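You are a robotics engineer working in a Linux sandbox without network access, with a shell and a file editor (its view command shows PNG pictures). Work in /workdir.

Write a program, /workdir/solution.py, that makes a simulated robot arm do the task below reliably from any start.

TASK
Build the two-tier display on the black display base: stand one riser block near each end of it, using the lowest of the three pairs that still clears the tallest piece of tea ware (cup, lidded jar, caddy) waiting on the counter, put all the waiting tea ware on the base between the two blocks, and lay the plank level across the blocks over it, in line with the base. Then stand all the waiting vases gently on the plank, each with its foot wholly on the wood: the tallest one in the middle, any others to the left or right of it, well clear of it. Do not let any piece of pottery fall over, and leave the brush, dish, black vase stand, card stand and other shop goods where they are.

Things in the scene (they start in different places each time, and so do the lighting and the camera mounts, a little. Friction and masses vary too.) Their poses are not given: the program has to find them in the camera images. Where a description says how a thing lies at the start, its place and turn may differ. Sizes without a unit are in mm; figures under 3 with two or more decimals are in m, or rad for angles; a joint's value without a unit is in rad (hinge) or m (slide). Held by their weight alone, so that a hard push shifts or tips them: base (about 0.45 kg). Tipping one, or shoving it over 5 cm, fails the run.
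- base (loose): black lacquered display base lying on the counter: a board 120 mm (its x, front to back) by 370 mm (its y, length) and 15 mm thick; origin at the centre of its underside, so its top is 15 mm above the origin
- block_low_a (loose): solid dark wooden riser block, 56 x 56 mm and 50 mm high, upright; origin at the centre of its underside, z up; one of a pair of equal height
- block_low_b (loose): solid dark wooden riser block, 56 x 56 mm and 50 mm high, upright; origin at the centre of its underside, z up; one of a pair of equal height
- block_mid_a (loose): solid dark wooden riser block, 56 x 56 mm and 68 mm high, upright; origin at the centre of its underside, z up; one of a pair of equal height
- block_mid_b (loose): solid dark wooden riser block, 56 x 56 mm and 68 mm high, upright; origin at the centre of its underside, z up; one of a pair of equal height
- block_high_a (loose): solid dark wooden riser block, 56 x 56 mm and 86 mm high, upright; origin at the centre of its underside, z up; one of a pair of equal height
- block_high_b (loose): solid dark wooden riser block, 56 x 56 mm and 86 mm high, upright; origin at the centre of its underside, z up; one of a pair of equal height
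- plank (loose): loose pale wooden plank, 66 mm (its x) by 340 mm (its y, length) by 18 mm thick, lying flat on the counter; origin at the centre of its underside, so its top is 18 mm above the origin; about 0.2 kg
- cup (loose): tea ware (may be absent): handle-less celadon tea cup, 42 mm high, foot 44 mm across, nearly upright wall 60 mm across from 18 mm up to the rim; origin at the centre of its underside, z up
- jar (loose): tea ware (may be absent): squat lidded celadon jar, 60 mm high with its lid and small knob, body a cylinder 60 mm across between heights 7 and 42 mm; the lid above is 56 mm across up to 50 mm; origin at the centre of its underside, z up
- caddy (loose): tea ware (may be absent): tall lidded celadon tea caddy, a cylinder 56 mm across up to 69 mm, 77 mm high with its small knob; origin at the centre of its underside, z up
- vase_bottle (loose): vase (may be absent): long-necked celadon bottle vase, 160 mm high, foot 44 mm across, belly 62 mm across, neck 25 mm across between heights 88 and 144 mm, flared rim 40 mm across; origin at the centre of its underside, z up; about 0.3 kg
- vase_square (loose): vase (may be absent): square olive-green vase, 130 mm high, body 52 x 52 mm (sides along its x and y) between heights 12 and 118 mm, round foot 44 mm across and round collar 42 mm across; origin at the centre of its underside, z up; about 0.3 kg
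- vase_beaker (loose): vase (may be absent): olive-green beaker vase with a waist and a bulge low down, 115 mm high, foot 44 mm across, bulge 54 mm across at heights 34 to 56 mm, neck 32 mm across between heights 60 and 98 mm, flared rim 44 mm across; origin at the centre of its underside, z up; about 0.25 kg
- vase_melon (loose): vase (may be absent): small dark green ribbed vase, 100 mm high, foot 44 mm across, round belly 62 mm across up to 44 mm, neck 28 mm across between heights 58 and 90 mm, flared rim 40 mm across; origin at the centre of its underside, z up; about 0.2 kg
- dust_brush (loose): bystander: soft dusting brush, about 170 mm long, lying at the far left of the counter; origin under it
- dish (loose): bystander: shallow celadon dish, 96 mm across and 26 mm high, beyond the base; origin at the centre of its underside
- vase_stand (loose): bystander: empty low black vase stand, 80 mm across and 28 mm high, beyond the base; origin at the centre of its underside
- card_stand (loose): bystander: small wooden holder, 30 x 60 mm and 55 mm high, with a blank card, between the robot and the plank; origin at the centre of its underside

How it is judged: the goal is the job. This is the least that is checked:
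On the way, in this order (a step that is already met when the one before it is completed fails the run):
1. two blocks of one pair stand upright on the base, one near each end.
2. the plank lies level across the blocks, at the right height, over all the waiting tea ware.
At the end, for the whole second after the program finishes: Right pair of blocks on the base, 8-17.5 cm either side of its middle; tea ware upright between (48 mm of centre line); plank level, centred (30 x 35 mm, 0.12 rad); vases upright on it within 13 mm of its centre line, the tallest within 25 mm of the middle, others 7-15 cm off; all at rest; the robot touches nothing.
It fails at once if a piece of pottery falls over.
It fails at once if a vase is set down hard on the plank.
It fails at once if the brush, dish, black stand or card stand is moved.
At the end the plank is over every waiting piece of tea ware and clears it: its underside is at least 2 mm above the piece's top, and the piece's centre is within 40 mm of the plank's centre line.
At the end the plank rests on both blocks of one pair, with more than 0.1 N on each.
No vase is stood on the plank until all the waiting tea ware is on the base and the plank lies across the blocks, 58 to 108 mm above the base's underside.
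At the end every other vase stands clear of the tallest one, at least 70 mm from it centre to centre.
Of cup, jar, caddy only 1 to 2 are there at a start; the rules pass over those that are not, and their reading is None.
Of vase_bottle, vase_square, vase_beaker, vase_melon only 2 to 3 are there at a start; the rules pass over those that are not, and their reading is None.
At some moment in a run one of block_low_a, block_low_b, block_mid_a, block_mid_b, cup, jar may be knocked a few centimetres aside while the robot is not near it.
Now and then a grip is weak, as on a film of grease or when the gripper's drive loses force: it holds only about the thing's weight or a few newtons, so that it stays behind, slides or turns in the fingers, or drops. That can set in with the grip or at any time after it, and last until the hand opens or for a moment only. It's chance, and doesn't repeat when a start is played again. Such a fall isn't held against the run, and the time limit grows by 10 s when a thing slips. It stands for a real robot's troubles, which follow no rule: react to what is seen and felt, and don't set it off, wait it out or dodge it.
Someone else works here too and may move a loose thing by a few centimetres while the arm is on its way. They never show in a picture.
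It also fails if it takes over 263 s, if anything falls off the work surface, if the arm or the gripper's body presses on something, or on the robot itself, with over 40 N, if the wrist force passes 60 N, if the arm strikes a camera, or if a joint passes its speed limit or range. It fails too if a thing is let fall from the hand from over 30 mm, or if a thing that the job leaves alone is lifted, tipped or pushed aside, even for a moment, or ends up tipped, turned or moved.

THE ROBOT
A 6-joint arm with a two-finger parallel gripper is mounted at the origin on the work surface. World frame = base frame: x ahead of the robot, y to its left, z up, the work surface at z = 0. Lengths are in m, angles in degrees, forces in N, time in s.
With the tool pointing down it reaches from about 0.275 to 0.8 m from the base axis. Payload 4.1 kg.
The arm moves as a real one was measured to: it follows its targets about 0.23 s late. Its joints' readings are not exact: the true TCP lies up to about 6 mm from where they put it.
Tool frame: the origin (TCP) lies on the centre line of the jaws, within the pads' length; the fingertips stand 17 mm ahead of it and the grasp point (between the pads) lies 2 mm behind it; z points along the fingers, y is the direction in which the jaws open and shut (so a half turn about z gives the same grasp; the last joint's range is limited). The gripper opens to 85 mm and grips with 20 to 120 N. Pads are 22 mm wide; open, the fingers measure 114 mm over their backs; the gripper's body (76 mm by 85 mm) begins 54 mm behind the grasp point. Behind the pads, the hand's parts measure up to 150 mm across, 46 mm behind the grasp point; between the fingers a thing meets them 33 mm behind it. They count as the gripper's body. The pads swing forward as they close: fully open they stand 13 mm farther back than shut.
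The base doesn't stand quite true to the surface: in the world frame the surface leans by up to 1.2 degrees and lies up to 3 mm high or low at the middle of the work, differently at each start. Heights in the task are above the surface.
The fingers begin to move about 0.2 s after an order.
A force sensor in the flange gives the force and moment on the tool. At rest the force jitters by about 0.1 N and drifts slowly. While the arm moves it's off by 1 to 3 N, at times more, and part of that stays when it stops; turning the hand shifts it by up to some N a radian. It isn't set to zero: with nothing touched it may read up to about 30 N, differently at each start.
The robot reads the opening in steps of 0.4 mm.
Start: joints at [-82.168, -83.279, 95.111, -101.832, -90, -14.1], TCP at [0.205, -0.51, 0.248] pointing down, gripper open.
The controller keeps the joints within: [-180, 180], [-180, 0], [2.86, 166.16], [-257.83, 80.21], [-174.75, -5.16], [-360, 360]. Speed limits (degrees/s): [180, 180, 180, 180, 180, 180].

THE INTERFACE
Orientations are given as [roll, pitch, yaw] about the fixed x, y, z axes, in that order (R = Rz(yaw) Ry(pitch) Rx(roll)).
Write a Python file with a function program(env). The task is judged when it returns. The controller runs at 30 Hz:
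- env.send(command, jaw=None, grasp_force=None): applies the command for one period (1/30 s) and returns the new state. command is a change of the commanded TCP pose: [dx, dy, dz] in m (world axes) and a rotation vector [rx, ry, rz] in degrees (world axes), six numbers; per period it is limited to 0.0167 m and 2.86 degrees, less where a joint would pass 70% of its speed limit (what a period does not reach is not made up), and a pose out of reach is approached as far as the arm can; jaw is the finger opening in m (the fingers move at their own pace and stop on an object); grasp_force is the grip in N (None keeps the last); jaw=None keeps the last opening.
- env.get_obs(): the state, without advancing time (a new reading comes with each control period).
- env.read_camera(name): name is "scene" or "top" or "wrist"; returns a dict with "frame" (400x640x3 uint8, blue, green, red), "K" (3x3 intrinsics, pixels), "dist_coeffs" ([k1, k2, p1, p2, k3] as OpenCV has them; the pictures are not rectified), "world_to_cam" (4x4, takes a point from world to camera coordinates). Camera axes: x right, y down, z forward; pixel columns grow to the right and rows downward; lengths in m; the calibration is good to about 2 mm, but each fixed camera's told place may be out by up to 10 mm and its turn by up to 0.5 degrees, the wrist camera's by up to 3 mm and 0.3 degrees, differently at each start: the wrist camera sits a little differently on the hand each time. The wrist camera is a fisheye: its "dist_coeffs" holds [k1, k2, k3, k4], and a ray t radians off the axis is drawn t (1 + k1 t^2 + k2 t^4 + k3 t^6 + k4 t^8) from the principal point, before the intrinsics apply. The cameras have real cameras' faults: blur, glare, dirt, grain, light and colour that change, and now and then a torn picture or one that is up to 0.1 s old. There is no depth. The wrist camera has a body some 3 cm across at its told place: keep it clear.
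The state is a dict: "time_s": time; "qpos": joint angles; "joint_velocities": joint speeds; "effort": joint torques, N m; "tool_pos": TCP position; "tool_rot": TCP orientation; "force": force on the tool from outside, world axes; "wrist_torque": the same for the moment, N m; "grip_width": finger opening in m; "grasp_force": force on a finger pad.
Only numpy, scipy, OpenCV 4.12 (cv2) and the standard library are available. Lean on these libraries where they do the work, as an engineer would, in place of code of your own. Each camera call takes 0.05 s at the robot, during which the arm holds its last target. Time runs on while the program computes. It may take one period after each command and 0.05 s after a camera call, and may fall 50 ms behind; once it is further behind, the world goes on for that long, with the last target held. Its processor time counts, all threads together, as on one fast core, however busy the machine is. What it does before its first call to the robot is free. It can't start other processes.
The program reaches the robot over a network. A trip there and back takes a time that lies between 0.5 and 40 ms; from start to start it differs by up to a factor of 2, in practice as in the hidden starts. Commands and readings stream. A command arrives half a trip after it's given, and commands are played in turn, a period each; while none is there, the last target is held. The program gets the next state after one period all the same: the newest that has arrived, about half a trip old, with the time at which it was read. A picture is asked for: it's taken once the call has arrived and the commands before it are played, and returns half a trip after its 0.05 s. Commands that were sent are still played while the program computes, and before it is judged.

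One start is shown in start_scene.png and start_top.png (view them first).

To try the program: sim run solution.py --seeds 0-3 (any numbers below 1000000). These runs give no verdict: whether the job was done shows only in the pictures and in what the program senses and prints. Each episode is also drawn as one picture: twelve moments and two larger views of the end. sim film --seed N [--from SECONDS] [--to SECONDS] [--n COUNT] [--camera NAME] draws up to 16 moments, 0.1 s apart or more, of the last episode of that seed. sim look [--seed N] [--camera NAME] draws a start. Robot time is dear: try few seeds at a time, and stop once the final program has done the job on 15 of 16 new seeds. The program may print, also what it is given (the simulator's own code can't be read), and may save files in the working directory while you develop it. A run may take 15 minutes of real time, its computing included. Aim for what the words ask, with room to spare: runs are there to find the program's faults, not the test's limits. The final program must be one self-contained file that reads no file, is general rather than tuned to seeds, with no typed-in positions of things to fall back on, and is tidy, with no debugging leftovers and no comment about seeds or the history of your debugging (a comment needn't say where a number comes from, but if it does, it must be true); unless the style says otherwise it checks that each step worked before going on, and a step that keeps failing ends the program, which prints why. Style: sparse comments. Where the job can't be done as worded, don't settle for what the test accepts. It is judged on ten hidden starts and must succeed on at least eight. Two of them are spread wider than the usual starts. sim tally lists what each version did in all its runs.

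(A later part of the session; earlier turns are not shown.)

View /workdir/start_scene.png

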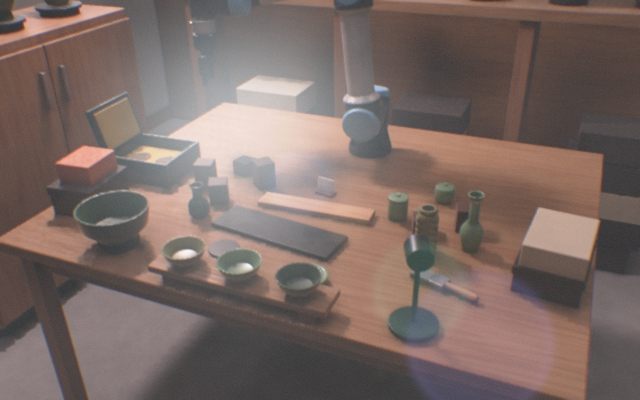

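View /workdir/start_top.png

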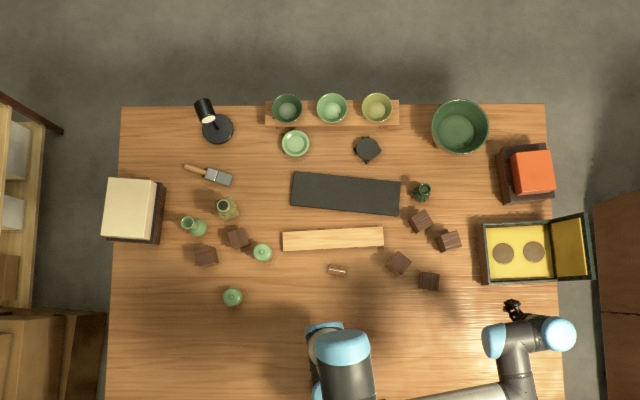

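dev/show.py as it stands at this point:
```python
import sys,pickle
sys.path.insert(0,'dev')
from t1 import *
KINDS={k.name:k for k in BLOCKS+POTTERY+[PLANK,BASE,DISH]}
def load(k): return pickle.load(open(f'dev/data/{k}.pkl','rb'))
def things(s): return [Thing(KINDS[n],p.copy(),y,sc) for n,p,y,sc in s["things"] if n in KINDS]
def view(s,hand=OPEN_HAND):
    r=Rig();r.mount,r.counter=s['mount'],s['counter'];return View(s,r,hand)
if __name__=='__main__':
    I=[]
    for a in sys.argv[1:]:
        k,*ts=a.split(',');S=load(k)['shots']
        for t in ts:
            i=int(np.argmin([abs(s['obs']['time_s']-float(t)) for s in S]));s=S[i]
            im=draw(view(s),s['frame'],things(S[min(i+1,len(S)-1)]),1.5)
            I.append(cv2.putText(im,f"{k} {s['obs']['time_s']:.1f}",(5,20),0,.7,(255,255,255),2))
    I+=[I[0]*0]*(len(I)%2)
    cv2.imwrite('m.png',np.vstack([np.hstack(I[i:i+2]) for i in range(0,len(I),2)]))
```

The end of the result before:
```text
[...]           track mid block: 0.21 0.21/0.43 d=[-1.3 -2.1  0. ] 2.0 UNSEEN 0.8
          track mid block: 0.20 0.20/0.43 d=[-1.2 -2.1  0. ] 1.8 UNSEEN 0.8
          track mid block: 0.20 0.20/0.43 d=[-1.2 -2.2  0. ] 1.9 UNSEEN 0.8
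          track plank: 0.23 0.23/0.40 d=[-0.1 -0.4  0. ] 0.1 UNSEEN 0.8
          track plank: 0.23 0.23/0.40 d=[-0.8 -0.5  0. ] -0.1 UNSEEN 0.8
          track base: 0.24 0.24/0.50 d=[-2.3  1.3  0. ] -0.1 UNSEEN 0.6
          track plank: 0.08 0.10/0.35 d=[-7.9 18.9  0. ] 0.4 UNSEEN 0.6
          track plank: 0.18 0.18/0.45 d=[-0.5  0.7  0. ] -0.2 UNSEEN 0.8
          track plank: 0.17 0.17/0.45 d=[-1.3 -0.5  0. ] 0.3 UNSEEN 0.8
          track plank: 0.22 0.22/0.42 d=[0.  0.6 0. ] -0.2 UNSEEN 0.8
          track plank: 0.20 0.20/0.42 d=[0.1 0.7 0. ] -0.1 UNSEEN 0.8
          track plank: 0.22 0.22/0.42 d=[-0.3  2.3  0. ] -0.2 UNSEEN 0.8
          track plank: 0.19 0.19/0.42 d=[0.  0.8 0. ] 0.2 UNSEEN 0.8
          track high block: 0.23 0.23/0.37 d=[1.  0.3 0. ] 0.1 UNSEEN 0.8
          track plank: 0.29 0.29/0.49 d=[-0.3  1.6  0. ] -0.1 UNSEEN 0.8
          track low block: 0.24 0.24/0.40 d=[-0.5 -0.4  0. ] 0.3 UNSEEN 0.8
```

```bash
cd /workdir; awk '/^seed 12: st/,/^seed 13/' dev/log_d.txt | cut -c1-300 | grep -v grasp| sed -n '4,200p' | grep -E "plank|base| s  "; grep -E "^ +plank \[" dev/log_d.txt;grep -A8 "is weak" dev/log_d.txt | grep -E "weak|at|off"; python3 dev/show.py d13,7,9,95,100 d9,66,113 d7,128,129.7
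```

View /workdir/m.png

```bash
cd /workdir; sim film --seed 12 --from 68 --to 73 --n 4 --camera wrist; sim look --seed 12 --camera top
```

```text
      17.6 s  found base, plank, dish, caddy, bottle vase, jar, beaker vase, high block, low block, mid block, high block, mid block, low block
           base [0.623 0.015 0.   ] -2.5 0.52
           plank [ 0.463 -0.019  0.   ] -3.0 0.35
      40.7 s  found base, plank, dish, caddy, bottle vase, jar, beaker vase, high block, low block, mid block, high block, low block, mid block
           base [0.623 0.015 0.   ] -2.5 0.52
           plank [ 0.463 -0.019  0.   ] -3.0 0.35
      40.7 s  fetching the high block
          track base: 0.51 0.51/0.52 d=[-4.2  0.3  0. ] 1.0
      61.5 s  fetching the high block
          track base: 0.57 0.57/0.52 d=[ 2.9 -0.1  0. ] -0.8
          track plank: 0.13 0.28/0.35 d=[73.2 19.3  0. ] 0.1
      71.6 s  the plank is 76 mm from where it was expected
      77.9 s  fetching the caddy
      85.5 s  the grip on the caddy is weak
      88.5 s  the caddy was not felt to touch down
      90.7 s  fetching the caddy
          track base: 0.50 0.50/0.52 d=[-0.9 -0.7  0. ] -0.1
     104.8 s  fetching the jar
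          track base: 0.50 0.50/0.52 d=[-0.2 -1.6  0. ] 0.1
          track base: 0.56 0.56/0.52 d=[3.  1.1 0. ] -0.2
     125.1 s  fetching the plank
          track plank: 0.08 0.10/0.35 d=[-7.9 18.9  0. ] 0.4 UNSEEN 0.6
     126.5 s  searching for the plank
          track plank: 0.05 0.20/0.35 d=[ -58.4 -593.8    0. ] 3.7
     131.3 s  the plank is 597 mm from where it was expected
          track plank: 0.20 0.20/0.35 d=[-1.3 12.2  0. ] 1.4
     134.8 s  the plank is 12 mm from where it was expected
          track plank: 0.20 0.23/0.35 d=[-0.8 20.2  0. ] -0.0
     135.5 s  the plank is 20 mm from where it was expected
          track plank: 0.19 0.25/0.35 d=[-0.9 14.9  0. ] 0.3
     136.3 s  the plank is 15 mm from where it was expected
          track plank: 0.19 0.24/0.35 d=[  0.7 -11.2   0. ] -0.2
          track plank: 0.29 0.29/0.35 d=[-0.4 -2.7  0. ] 0.3
           plank [0.484 0.008 0.   ] 0.4 0.53
           plank [ 0.457 -0.004  0.   ] 2.5 0.4
           plank [ 0.463 -0.019  0.   ] -3.0 0.35
           plank [ 0.463 -0.019  0.   ] -3.0 0.35
           plank [ 0.51  -0.042  0.   ] 3.0 0.45
           plank [0.492 0.005 0.   ] 2.8 0.49
           plank [0.46  0.005 0.   ] -0.6 0.42
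           plank [0.482 0.002 0.   ] 4.7 0.49
           plank [ 0.458 -0.004  0.   ] 1.4 0.47
      85.1 s  the grip on the cup is weak
          at [0.475 0.444 0.196] 0.059645000000000004
          touch at 7.0 mm, push 8.8
          off [-169.   351.1  -15. ] 1.0
      85.5 s  the grip on the caddy is weak
          at [ 0.319 -0.335  0.008] 0.055695
          off [-289.5 -317.8  -15. ] 2.3
      69.4 s  the grip on the cup is weak
          at [ 0.625 -0.105  0.155] 0.059645000000000004
          touch at 3.5 mm, push 3.7
          off [ 0.8 -0.5  0. ] 7.2
     123.8 s  the grip on the square vase is weak
          at [0.518 0.303 0.022] 0.05135
          touch at 21.0 mm, push 3.9
          off [-159.4  324.6 -101. ] 16.7
      49.0 s  the grip on the mid block is weak
          at [0.301 0.248 0.005] 0.055695
          off [-300.    84.6  -15. ] -42.4
```

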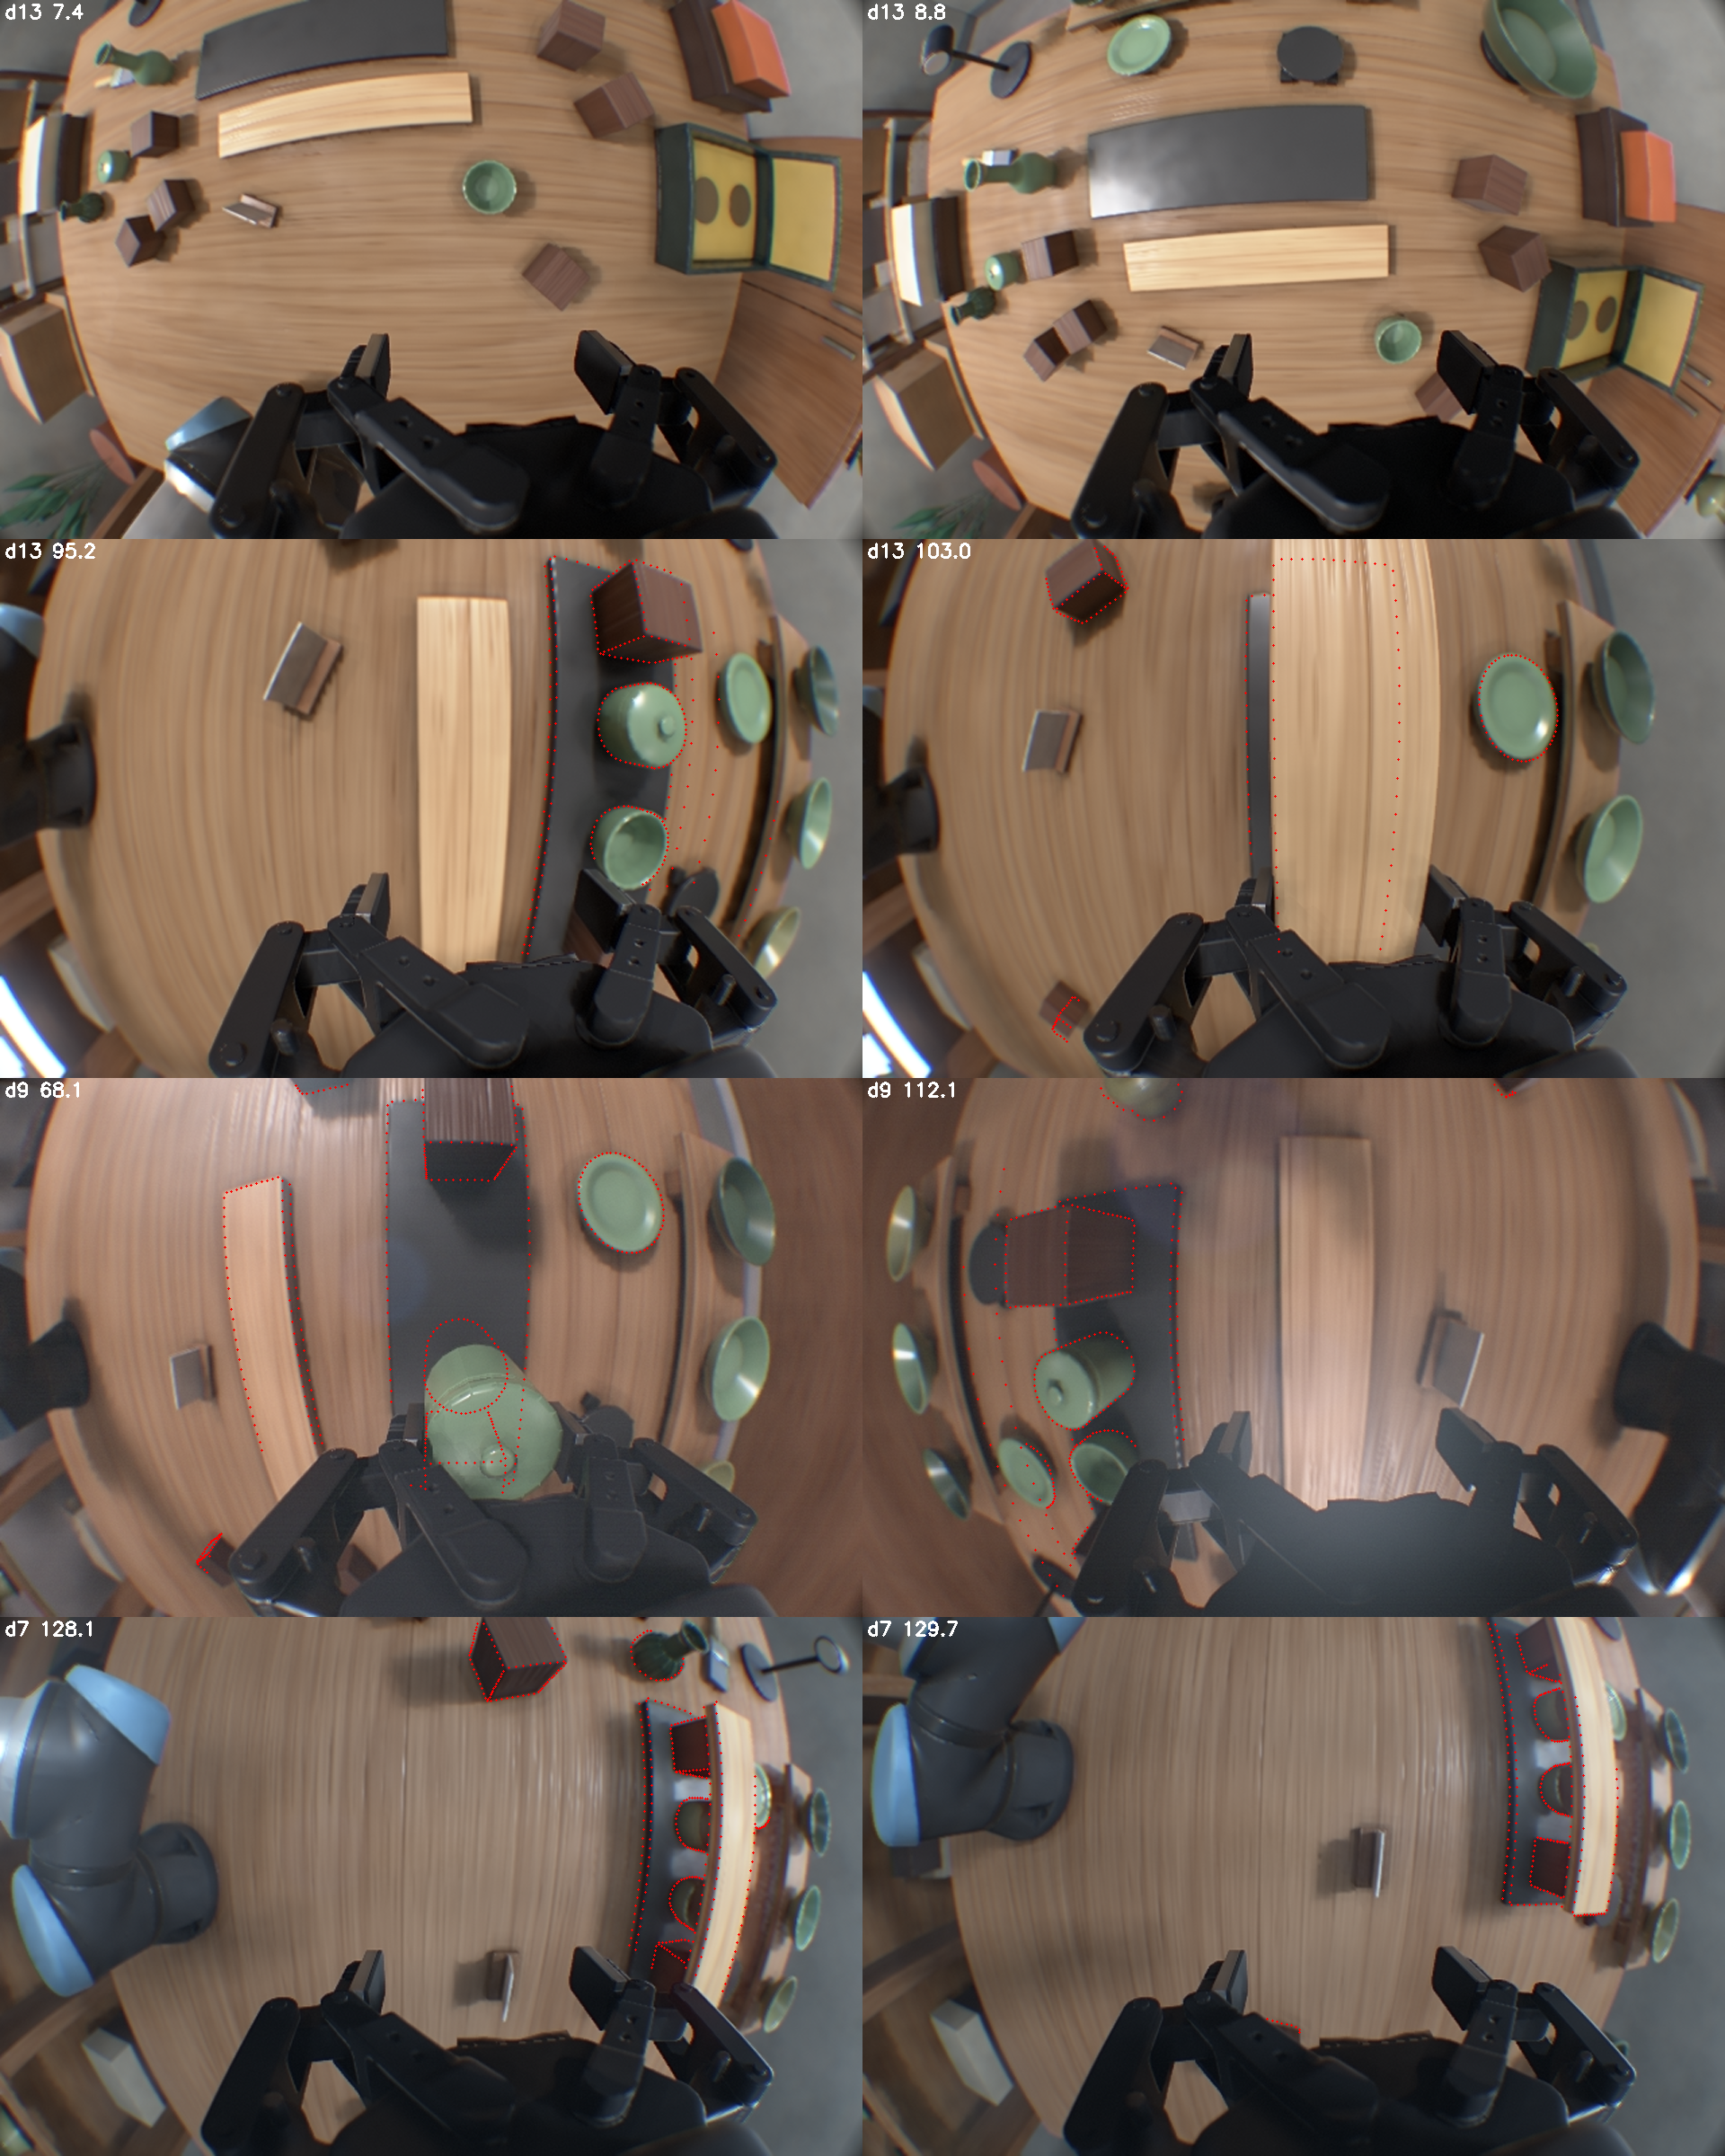

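```text
picture: /workdir/pics/part_0_12.png
picture: /workdir/pics/look_9.png
```

View /workdir/pics/look_9.png

```bash
cd /workdir; cat > dev/t9.py <<'E'
import sys
sys.path.insert(0,'dev')
from show import *
res={}
for k in ('d9','d13','d15','d7','c11'):
    S=load(k)['shots']
    for s in S[12:]:
        T=things(s);v=view(s,OPEN_HAND if s['obs']['grip_width']>.07 else FULL_HAND);t=T[1]
        if t.pos[2]<.001 and (tr:=v.trace(t,T)) and tr.share>.6 and np.linalg.norm(v.eye[:2]-t.pos[:2])<.25:
            for w in ((.6,.8,0),(1,1,0),(.5,2,0),(1,2,0),(.3,3,0),(1,2.5,-.3)):
                PLANK.tint=np.array(w,np.float32)
                a=refine(replace(t),[v],T)
                b=max(refine(replace(t,pos=t.world([d,0,0])),[v],T).score for d in (-.066,.066,.075,.03,-.03))
                res.setdefault(w,[]).append((a.score,b))
for w,r in res.items(): print(w,len(r),np.percentile(r,[0,10,50,90,100],axis=0).T.round(2))
D=load('d15')
for o in D['states']:
    if 123<o['time_s']<125.3: print(round(o['time_s'],2),o['tool_pos'][2].round(3),round(o['grip_width'],4),round(o['grasp_force'],1),o['force'][2].round(1),end=' | ')
D=load('d9');print()
for o in D['states']:
    if 84.8<o['time_s']<85.6: print(round(o['time_s'],2),o['tool_pos'][2].round(3),round(o['grip_width'],4),round(o['grasp_force'],1),end=' | ')
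E
OMP_NUM_THREADS=1 python3 dev/t9.py; grep -hE "^ +(closed|touch)" dev/log_d.txt | awk '{printf "%s; ",$0}' | tr -s ' ' | cut -c1-5000
```

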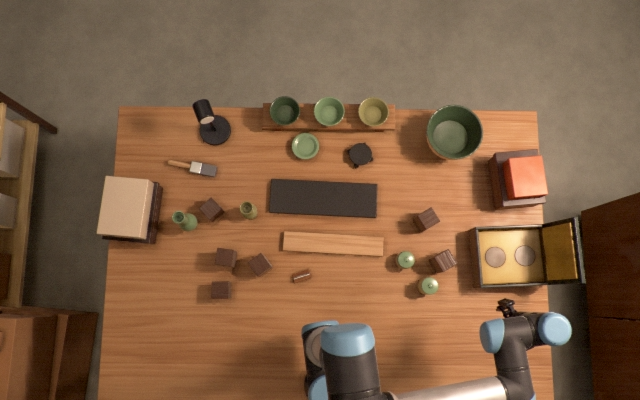

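```text
(0.6, 0.8, 0) 49 [[0.38 0.44 0.52 0.62 0.65]
 [0.1  0.15 0.18 0.25 0.44]]
(1, 1, 0) 49 [[0.42 0.49 0.55 0.68 0.71]
 [0.13 0.16 0.2  0.28 0.46]]
(0.5, 2, 0) 49 [[0.43 0.49 0.57 0.67 0.72]
 [0.12 0.15 0.2  0.28 0.46]]
(1, 2, 0) 49 [[0.46 0.52 0.58 0.71 0.75]
 [0.14 0.17 0.22 0.29 0.48]]
(0.3, 3, 0) 49 [[0.45 0.51 0.58 0.69 0.75]
 [0.11 0.16 0.22 0.3  0.46]]
(1, 2.5, -0.3) 49 [[0.47 0.53 0.59 0.73 0.76]
 [0.13 0.17 0.23 0.3  0.48]]
123.03 0.106 0.0565 0.0 2.9 | 123.06 0.106 0.0545 0.0 3.2 | 123.09 0.106 0.0529 0.0 3.2 | 123.12 0.106 0.0517 23.0 5.5 | 123.16 0.107 0.0513 52.5 6.4 | 123.19 0.107 0.0513 52.5 5.8 | 123.22 0.107 0.0513 52.5 5.8 | 123.26 0.107 0.0513 52.5 5.8 | 123.29 0.107 0.0513 52.5 5.7 | 123.33 0.107 0.0513 52.5 5.8 | 123.36 0.107 0.0513 52.5 5.7 | 123.39 0.107 0.0513 52.2 3.9 | 123.42 0.107 0.0513 52.4 0.4 | 123.46 0.107 0.0513 51.9 -1.1 | 123.49 0.107 0.0513 50.9 -1.1 | 123.53 0.109 0.0513 49.0 -0.7 | 123.56 0.11 0.0513 39.1 -0.3 | 123.59 0.112 0.0513 32.1 0.7 | 123.62 0.113 0.0513 30.1 0.3 | 123.66 0.115 0.0513 28.3 1.1 | 123.69 0.117 0.0513 26.6 0.5 | 123.72 0.119 0.0513 25.0 0.8 | 123.76 0.121 0.0513 23.5 0.5 | 123.79 0.122 0.0513 22.2 1.1 | 123.83 0.124 0.0513 21.1 1.9 | 123.86 0.125 0.0513 20.2 1.5 | 123.89 0.126 0.0513 26.4 0.6 | 123.92 0.126 0.0513 28.8 0.7 | 123.96 0.127 0.0513 29.5 0.5 | 123.99 0.127 0.0513 29.7 0.6 | 124.03 0.127 0.0513 29.8 0.7 | 124.06 0.127 0.0513 30.0 2.2 | 124.09 0.127 0.0513 30.3 5.1 | 124.12 0.127 0.0513 30.5 5.6 | 124.16 0.127 0.0513 30.9 5.4 | 124.19 0.127 0.0513 31.2 5.5 | 124.22 0.127 0.0513 31.1 4.7 | 124.26 0.127 0.0513 30.9 2.8 | 124.29 0.127 0.0513 30.8 2.0 | 124.33 0.127 0.0513 30.7 1.4 | 124.36 0.127 0.0513 30.7 0.9 | 124.39 0.127 0.0513 30.6 0.6 | 124.42 0.127 0.0513 30.6 0.4 | 124.46 0.127 0.0513 30.5 0.4 | 124.49 0.127 0.0513 30.5 0.3 | 124.53 0.127 0.0513 30.5 0.3 | 124.56 0.127 0.0513 30.4 0.3 | 124.59 0.127 0.0513 30.4 0.5 | 124.62 0.127 0.0533 0.0 2.5 | 124.66 0.127 0.0553 0.0 2.8 | 124.69 0.127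 0.0577 0.0 2.8 | 124.72 0.127 0.0596 0.0 3.0 | 124.76 0.127 0.062 0.0 3.0 | 124.79 0.127 0.064 0.0 2.9 | 124.83 0.127 0.0664 0.0 2.9 | 124.86 0.127 0.0687 0.0 2.7 | 124.89 0.127 0.0707 0.0 3.0 | 124.92 0.127 0.0731 0.0 3.0 | 124.96 0.127 0.0751 0.0 2.7 | 124.99 0.127 0.0774 0.0 2.8 | 125.03 0.127 0.0794 0.0 2.9 | 125.06 0.127 0.0818 0.0 2.9 | 125.09 0.127 0.0822 0.0 2.9 | 125.12 0.127 0.0822 0.0 3.0 | 125.16 0.127 0.0822 0.0 2.7 | 125.19 0.127 0.0822 0.0 2.8 | 125.22 0.127 0.0822 0.0 2.8 | 125.26 0.127 0.0822 0.0 2.6 | 125.29 0.127 0.0822 0.0 2.5 | 
84.81 0.075 0.0589 53.7 | 84.84 0.083 0.0589 53.7 | 84.88 0.091 0.0589 53.7 | 84.91 0.1 0.0589 53.7 | 84.94 0.109 0.0589 53.7 | 84.97 0.118 0.0589 53.7 | 85.01 0.127 0.0589 53.7 | 85.04 0.137 0.0589 53.7 | 85.08 0.146 0.0589 53.7 | 85.11 0.155 0.0593 29.0 | 85.14 0.164 0.0596 11.5 | 85.17 0.173 0.0596 8.6 | 85.21 0.182 0.0596 7.7 | 85.24 0.189 0.0585 54.8 | 85.28 0.196 0.0585 54.8 | 85.31 0.201 0.0585 54.8 | 85.34 0.205 0.0585 54.8 | 85.38 0.207 0.0585 54.8 | 85.41 0.207 0.0585 54.8 | 85.44 0.206 0.0585 54.8 | 85.47 0.204 0.0585 54.8 | 85.51 0.201 0.0585 54.8 | 85.54 0.198 0.0585 54.8 | 85.58 0.194 0.0585 54.8 |  closed 0.0553 force 52.5 dF [0.343 0.048 5.425]; touch at 1.0 mm, push 3.5; closed 0.0553 force 53.4 dF [0.917 0.042 2.867]; touch at -1.2 mm, push 5.1; closed 0.0589 force 52.4 dF [0.545 0.359 4.701]; touch at 1.4 mm, push 4.7; closed 0.0585 force 52.4 dF [0.282 0.109 5.146]; touch at 2.0 mm, push 3.9; closed 0.0553 force 53.3 dF [-0.479 0.202 3.501]; touch at 0.4 mm, push 5.3; touch at -1.6 mm, push 5.9; closed 0.0648 force 52.9 dF [0.233 1.487 8.313]; touch at 0.9 mm, push 5.3; closed 0.0513 force 52.6 dF [-0.484 0.528 2.033]; touch at -3.1 mm, push 4.5; closed 0.0395 force 49.9 dF [0.099 0.935 2.225]; touch at 1.0 mm, push 3.7; closed 0.0344 force 49.4 dF [-0.251 1.166 3.229]; touch at -0.8 mm, push 4.7; closed 0.0553 force 52.9 dF [ 0.455 -0.495 4.365]; touch at -1.7 mm, push 4.5; closed 0.0553 force 53.6 dF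 [-0.311 0.051 3.411]; touch at -0.9 mm, push 3.7; closed 0.0549 force 51.6 dF [-0.448 1.199 5.255]; touch at -0.2 mm, push 5.0; closed 0.0589 force 52.8 dF [ 0.607 -0.306 4.178]; touch at 7.0 mm, push 8.8; closed 0.0589 force 52.8 dF [ 0.059 -0.643 4.299]; touch at -0.8 mm, push 5.6; touch at -0.3 mm, push 7.8; closed 0.0648 force 52.4 dF [-0.603 -1.386 9.521]; touch at 0.3 mm, push 3.8; closed 0.0348 force 49.5 dF [0.319 0.212 1.163]; touch at -1.1 mm, push 4.2; closed 0.0395 force 49.8 dF [-0.121 -0.245 2.732]; touch at -0.3 mm, push 4.0; closed 0.0553 force 53.3 dF [0.478 0.721 2.994]; touch at 0.4 mm, push 4.9; closed 0.0553 force 53.6 dF [0.257 0.273 3.051]; touch at -0.2 mm, push 5.0; closed 0.0549 force 51.3 dF [-1.597 -0.389 7.303]; closed 0.0549 force 51.3 dF [-1.273 -0.465 7.365]; touch at 1.0 mm, push 4.1; closed 0.0585 force 51.8 dF [-0.703 -0.935 7.76 ]; touch at 0.9 mm, push 4.8; closed 0.0553 force 53.8 dF [-0.038 -0.108 2.895]; touch at -0.0 mm, push 4.2; closed 0.0553 force 53.5 dF [-0.359 0.118 3.715]; touch at -0.9 mm, push 5.3; closed 0.0589 force 52.2 dF [1.194 0.609 6.182]; touch at -0.9 mm, push 4.2; closed 0.0589 force 52.6 dF [0.019 0.02 4.263]; touch at -0.8 mm, push 4.2; touch at -0.5 mm, push 8.0; closed 0.0648 force 53.3 dF [0.879 0.762 7.336]; touch at 0.3 mm, push 4.2; closed 0.0348 force 49.4 dF [-0.249 0.87 2.399]; touch at -0.1 mm, push 4.5; closed 0.0344 force 49.4 dF [0.166 0.646 2.596]; touch at -1.6 mm, push 4.9; closed 0.0557 force 52.1 dF [-0.181 -0.368 4.824]; touch at -1.7 mm, push 3.9; closed 0.0553 force 52.8 dF [-0.197 -0.059 4.357]; touch at -1.2 mm, push 5.2; closed 0.0585 force 52.6 dF [0.124 0.533 3.837]; touch at -1.1 mm, push 3.8; closed 0.0553 force 53.2 dF [0.437 0.107 3.868]; touch at 0.1 mm, push 6.1; touch at -1.6 mm, push 11.3; closed 0.0648 force 52.9 dF [0.236 1.774 8.46 ]; touch at -0.2 mm, push 4.4; closed 0.0344 force 49.4 dF [-0.356 0.511 2.379]; touch at -0.7 mm, push 3.7; closed 0.0513 force 53.1 dF [-0.204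 0.06 2.038]; touch at -2.4 mm, push 4.0; closed 0.0553 force 52.4 dF [0.701 0.934 6.173]; touch at -1.0 mm, push 4.4; closed 0.0553 force 53.6 dF [ 0.496 -0.016 4.321]; touch at -2.5 mm, push 4.4; closed 0.0589 force 52.9 dF [-0.131 0.333 3.754]; touch at 3.5 mm, push 3.7; closed 0.0585 force 52.2 dF [ 0.192 -0.812 5.982]; touch at -0.6 mm, push 3.8; touch at -2.3 mm, push 13.9; closed 0.0648 force 52.4 dF [-0.604 -1.716 10.12 ]; touch at 0.1 mm, push 4.0; closed 0.0513 force 52.5 dF [0.114 0.02 2.76 ]; touch at 21.0 mm, push 3.9; closed 0.0513 force 52.5 dF [ 0.384 -0.022 3.039]; touch at -1.5 mm, push 4.5; closed 0.0395 force 49.9 dF [-0.21 0.035 2.81 ]; touch at 0.1 mm, push 4.7; closed 0.0553 force 52.5 dF [0.054 0.09 4.988]; touch at -0.1 mm, push 3.9; closed 0.0553 force 53.7 dF [0.328 0.672 3.083]; touch at -1.5 mm, push 3.9; closed 0.0589 force 52.4 dF [-0.643 0.397 5.086]; touch at -0.9 mm, push 4.9; touch at -0.7 mm, push 4.7; closed 0.0648 force 53.0 dF [0.575 0.982 7.446]; touch at 0.7 mm, push 3.9; closed 0.0513 force 52.8 dF [0.526 0.531 2.036]; touch at -0.2 mm, push 3.8; closed 0.0344 force 49.4 dF [-0.198 0.494 2.401]; touch at -0.4 mm, push 4.0; closed 0.0553 force 52.7 dF [-0.441 0.136 5.178]; touch at -1.2 mm, push 6.7; closed 0.0553 force 52.4 dF [ 0.235 -0.132 5.618]; closed 0.0553 force 52.4 dF [0.637 0.367 5.778]; touch at -2.4 mm, push 6.5; closed 0.0585 force 52.3 dF [0.167 0.443 6.157]; touch at -0.1 mm, push 4.3; touch at -2.8 mm, push 11.3; closed 0.0648 force 52.4 dF [ 0.57 1.904 10.099]; touch at -0.2 mm, push 5.6; closed 0.0344 force 49.4 dF [-0.103 1.299 2.713]; touch at 1.2 mm, push 4.6; closed 0.0395 force 49.9 dF [0.661 0.612 2.512]; touch at -0.0 mm, push 3.6; closed 0.0513 force 53.4 dF [0.357 0.527 2.07 ]; touch at -2.1 mm, push 4.6;
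```

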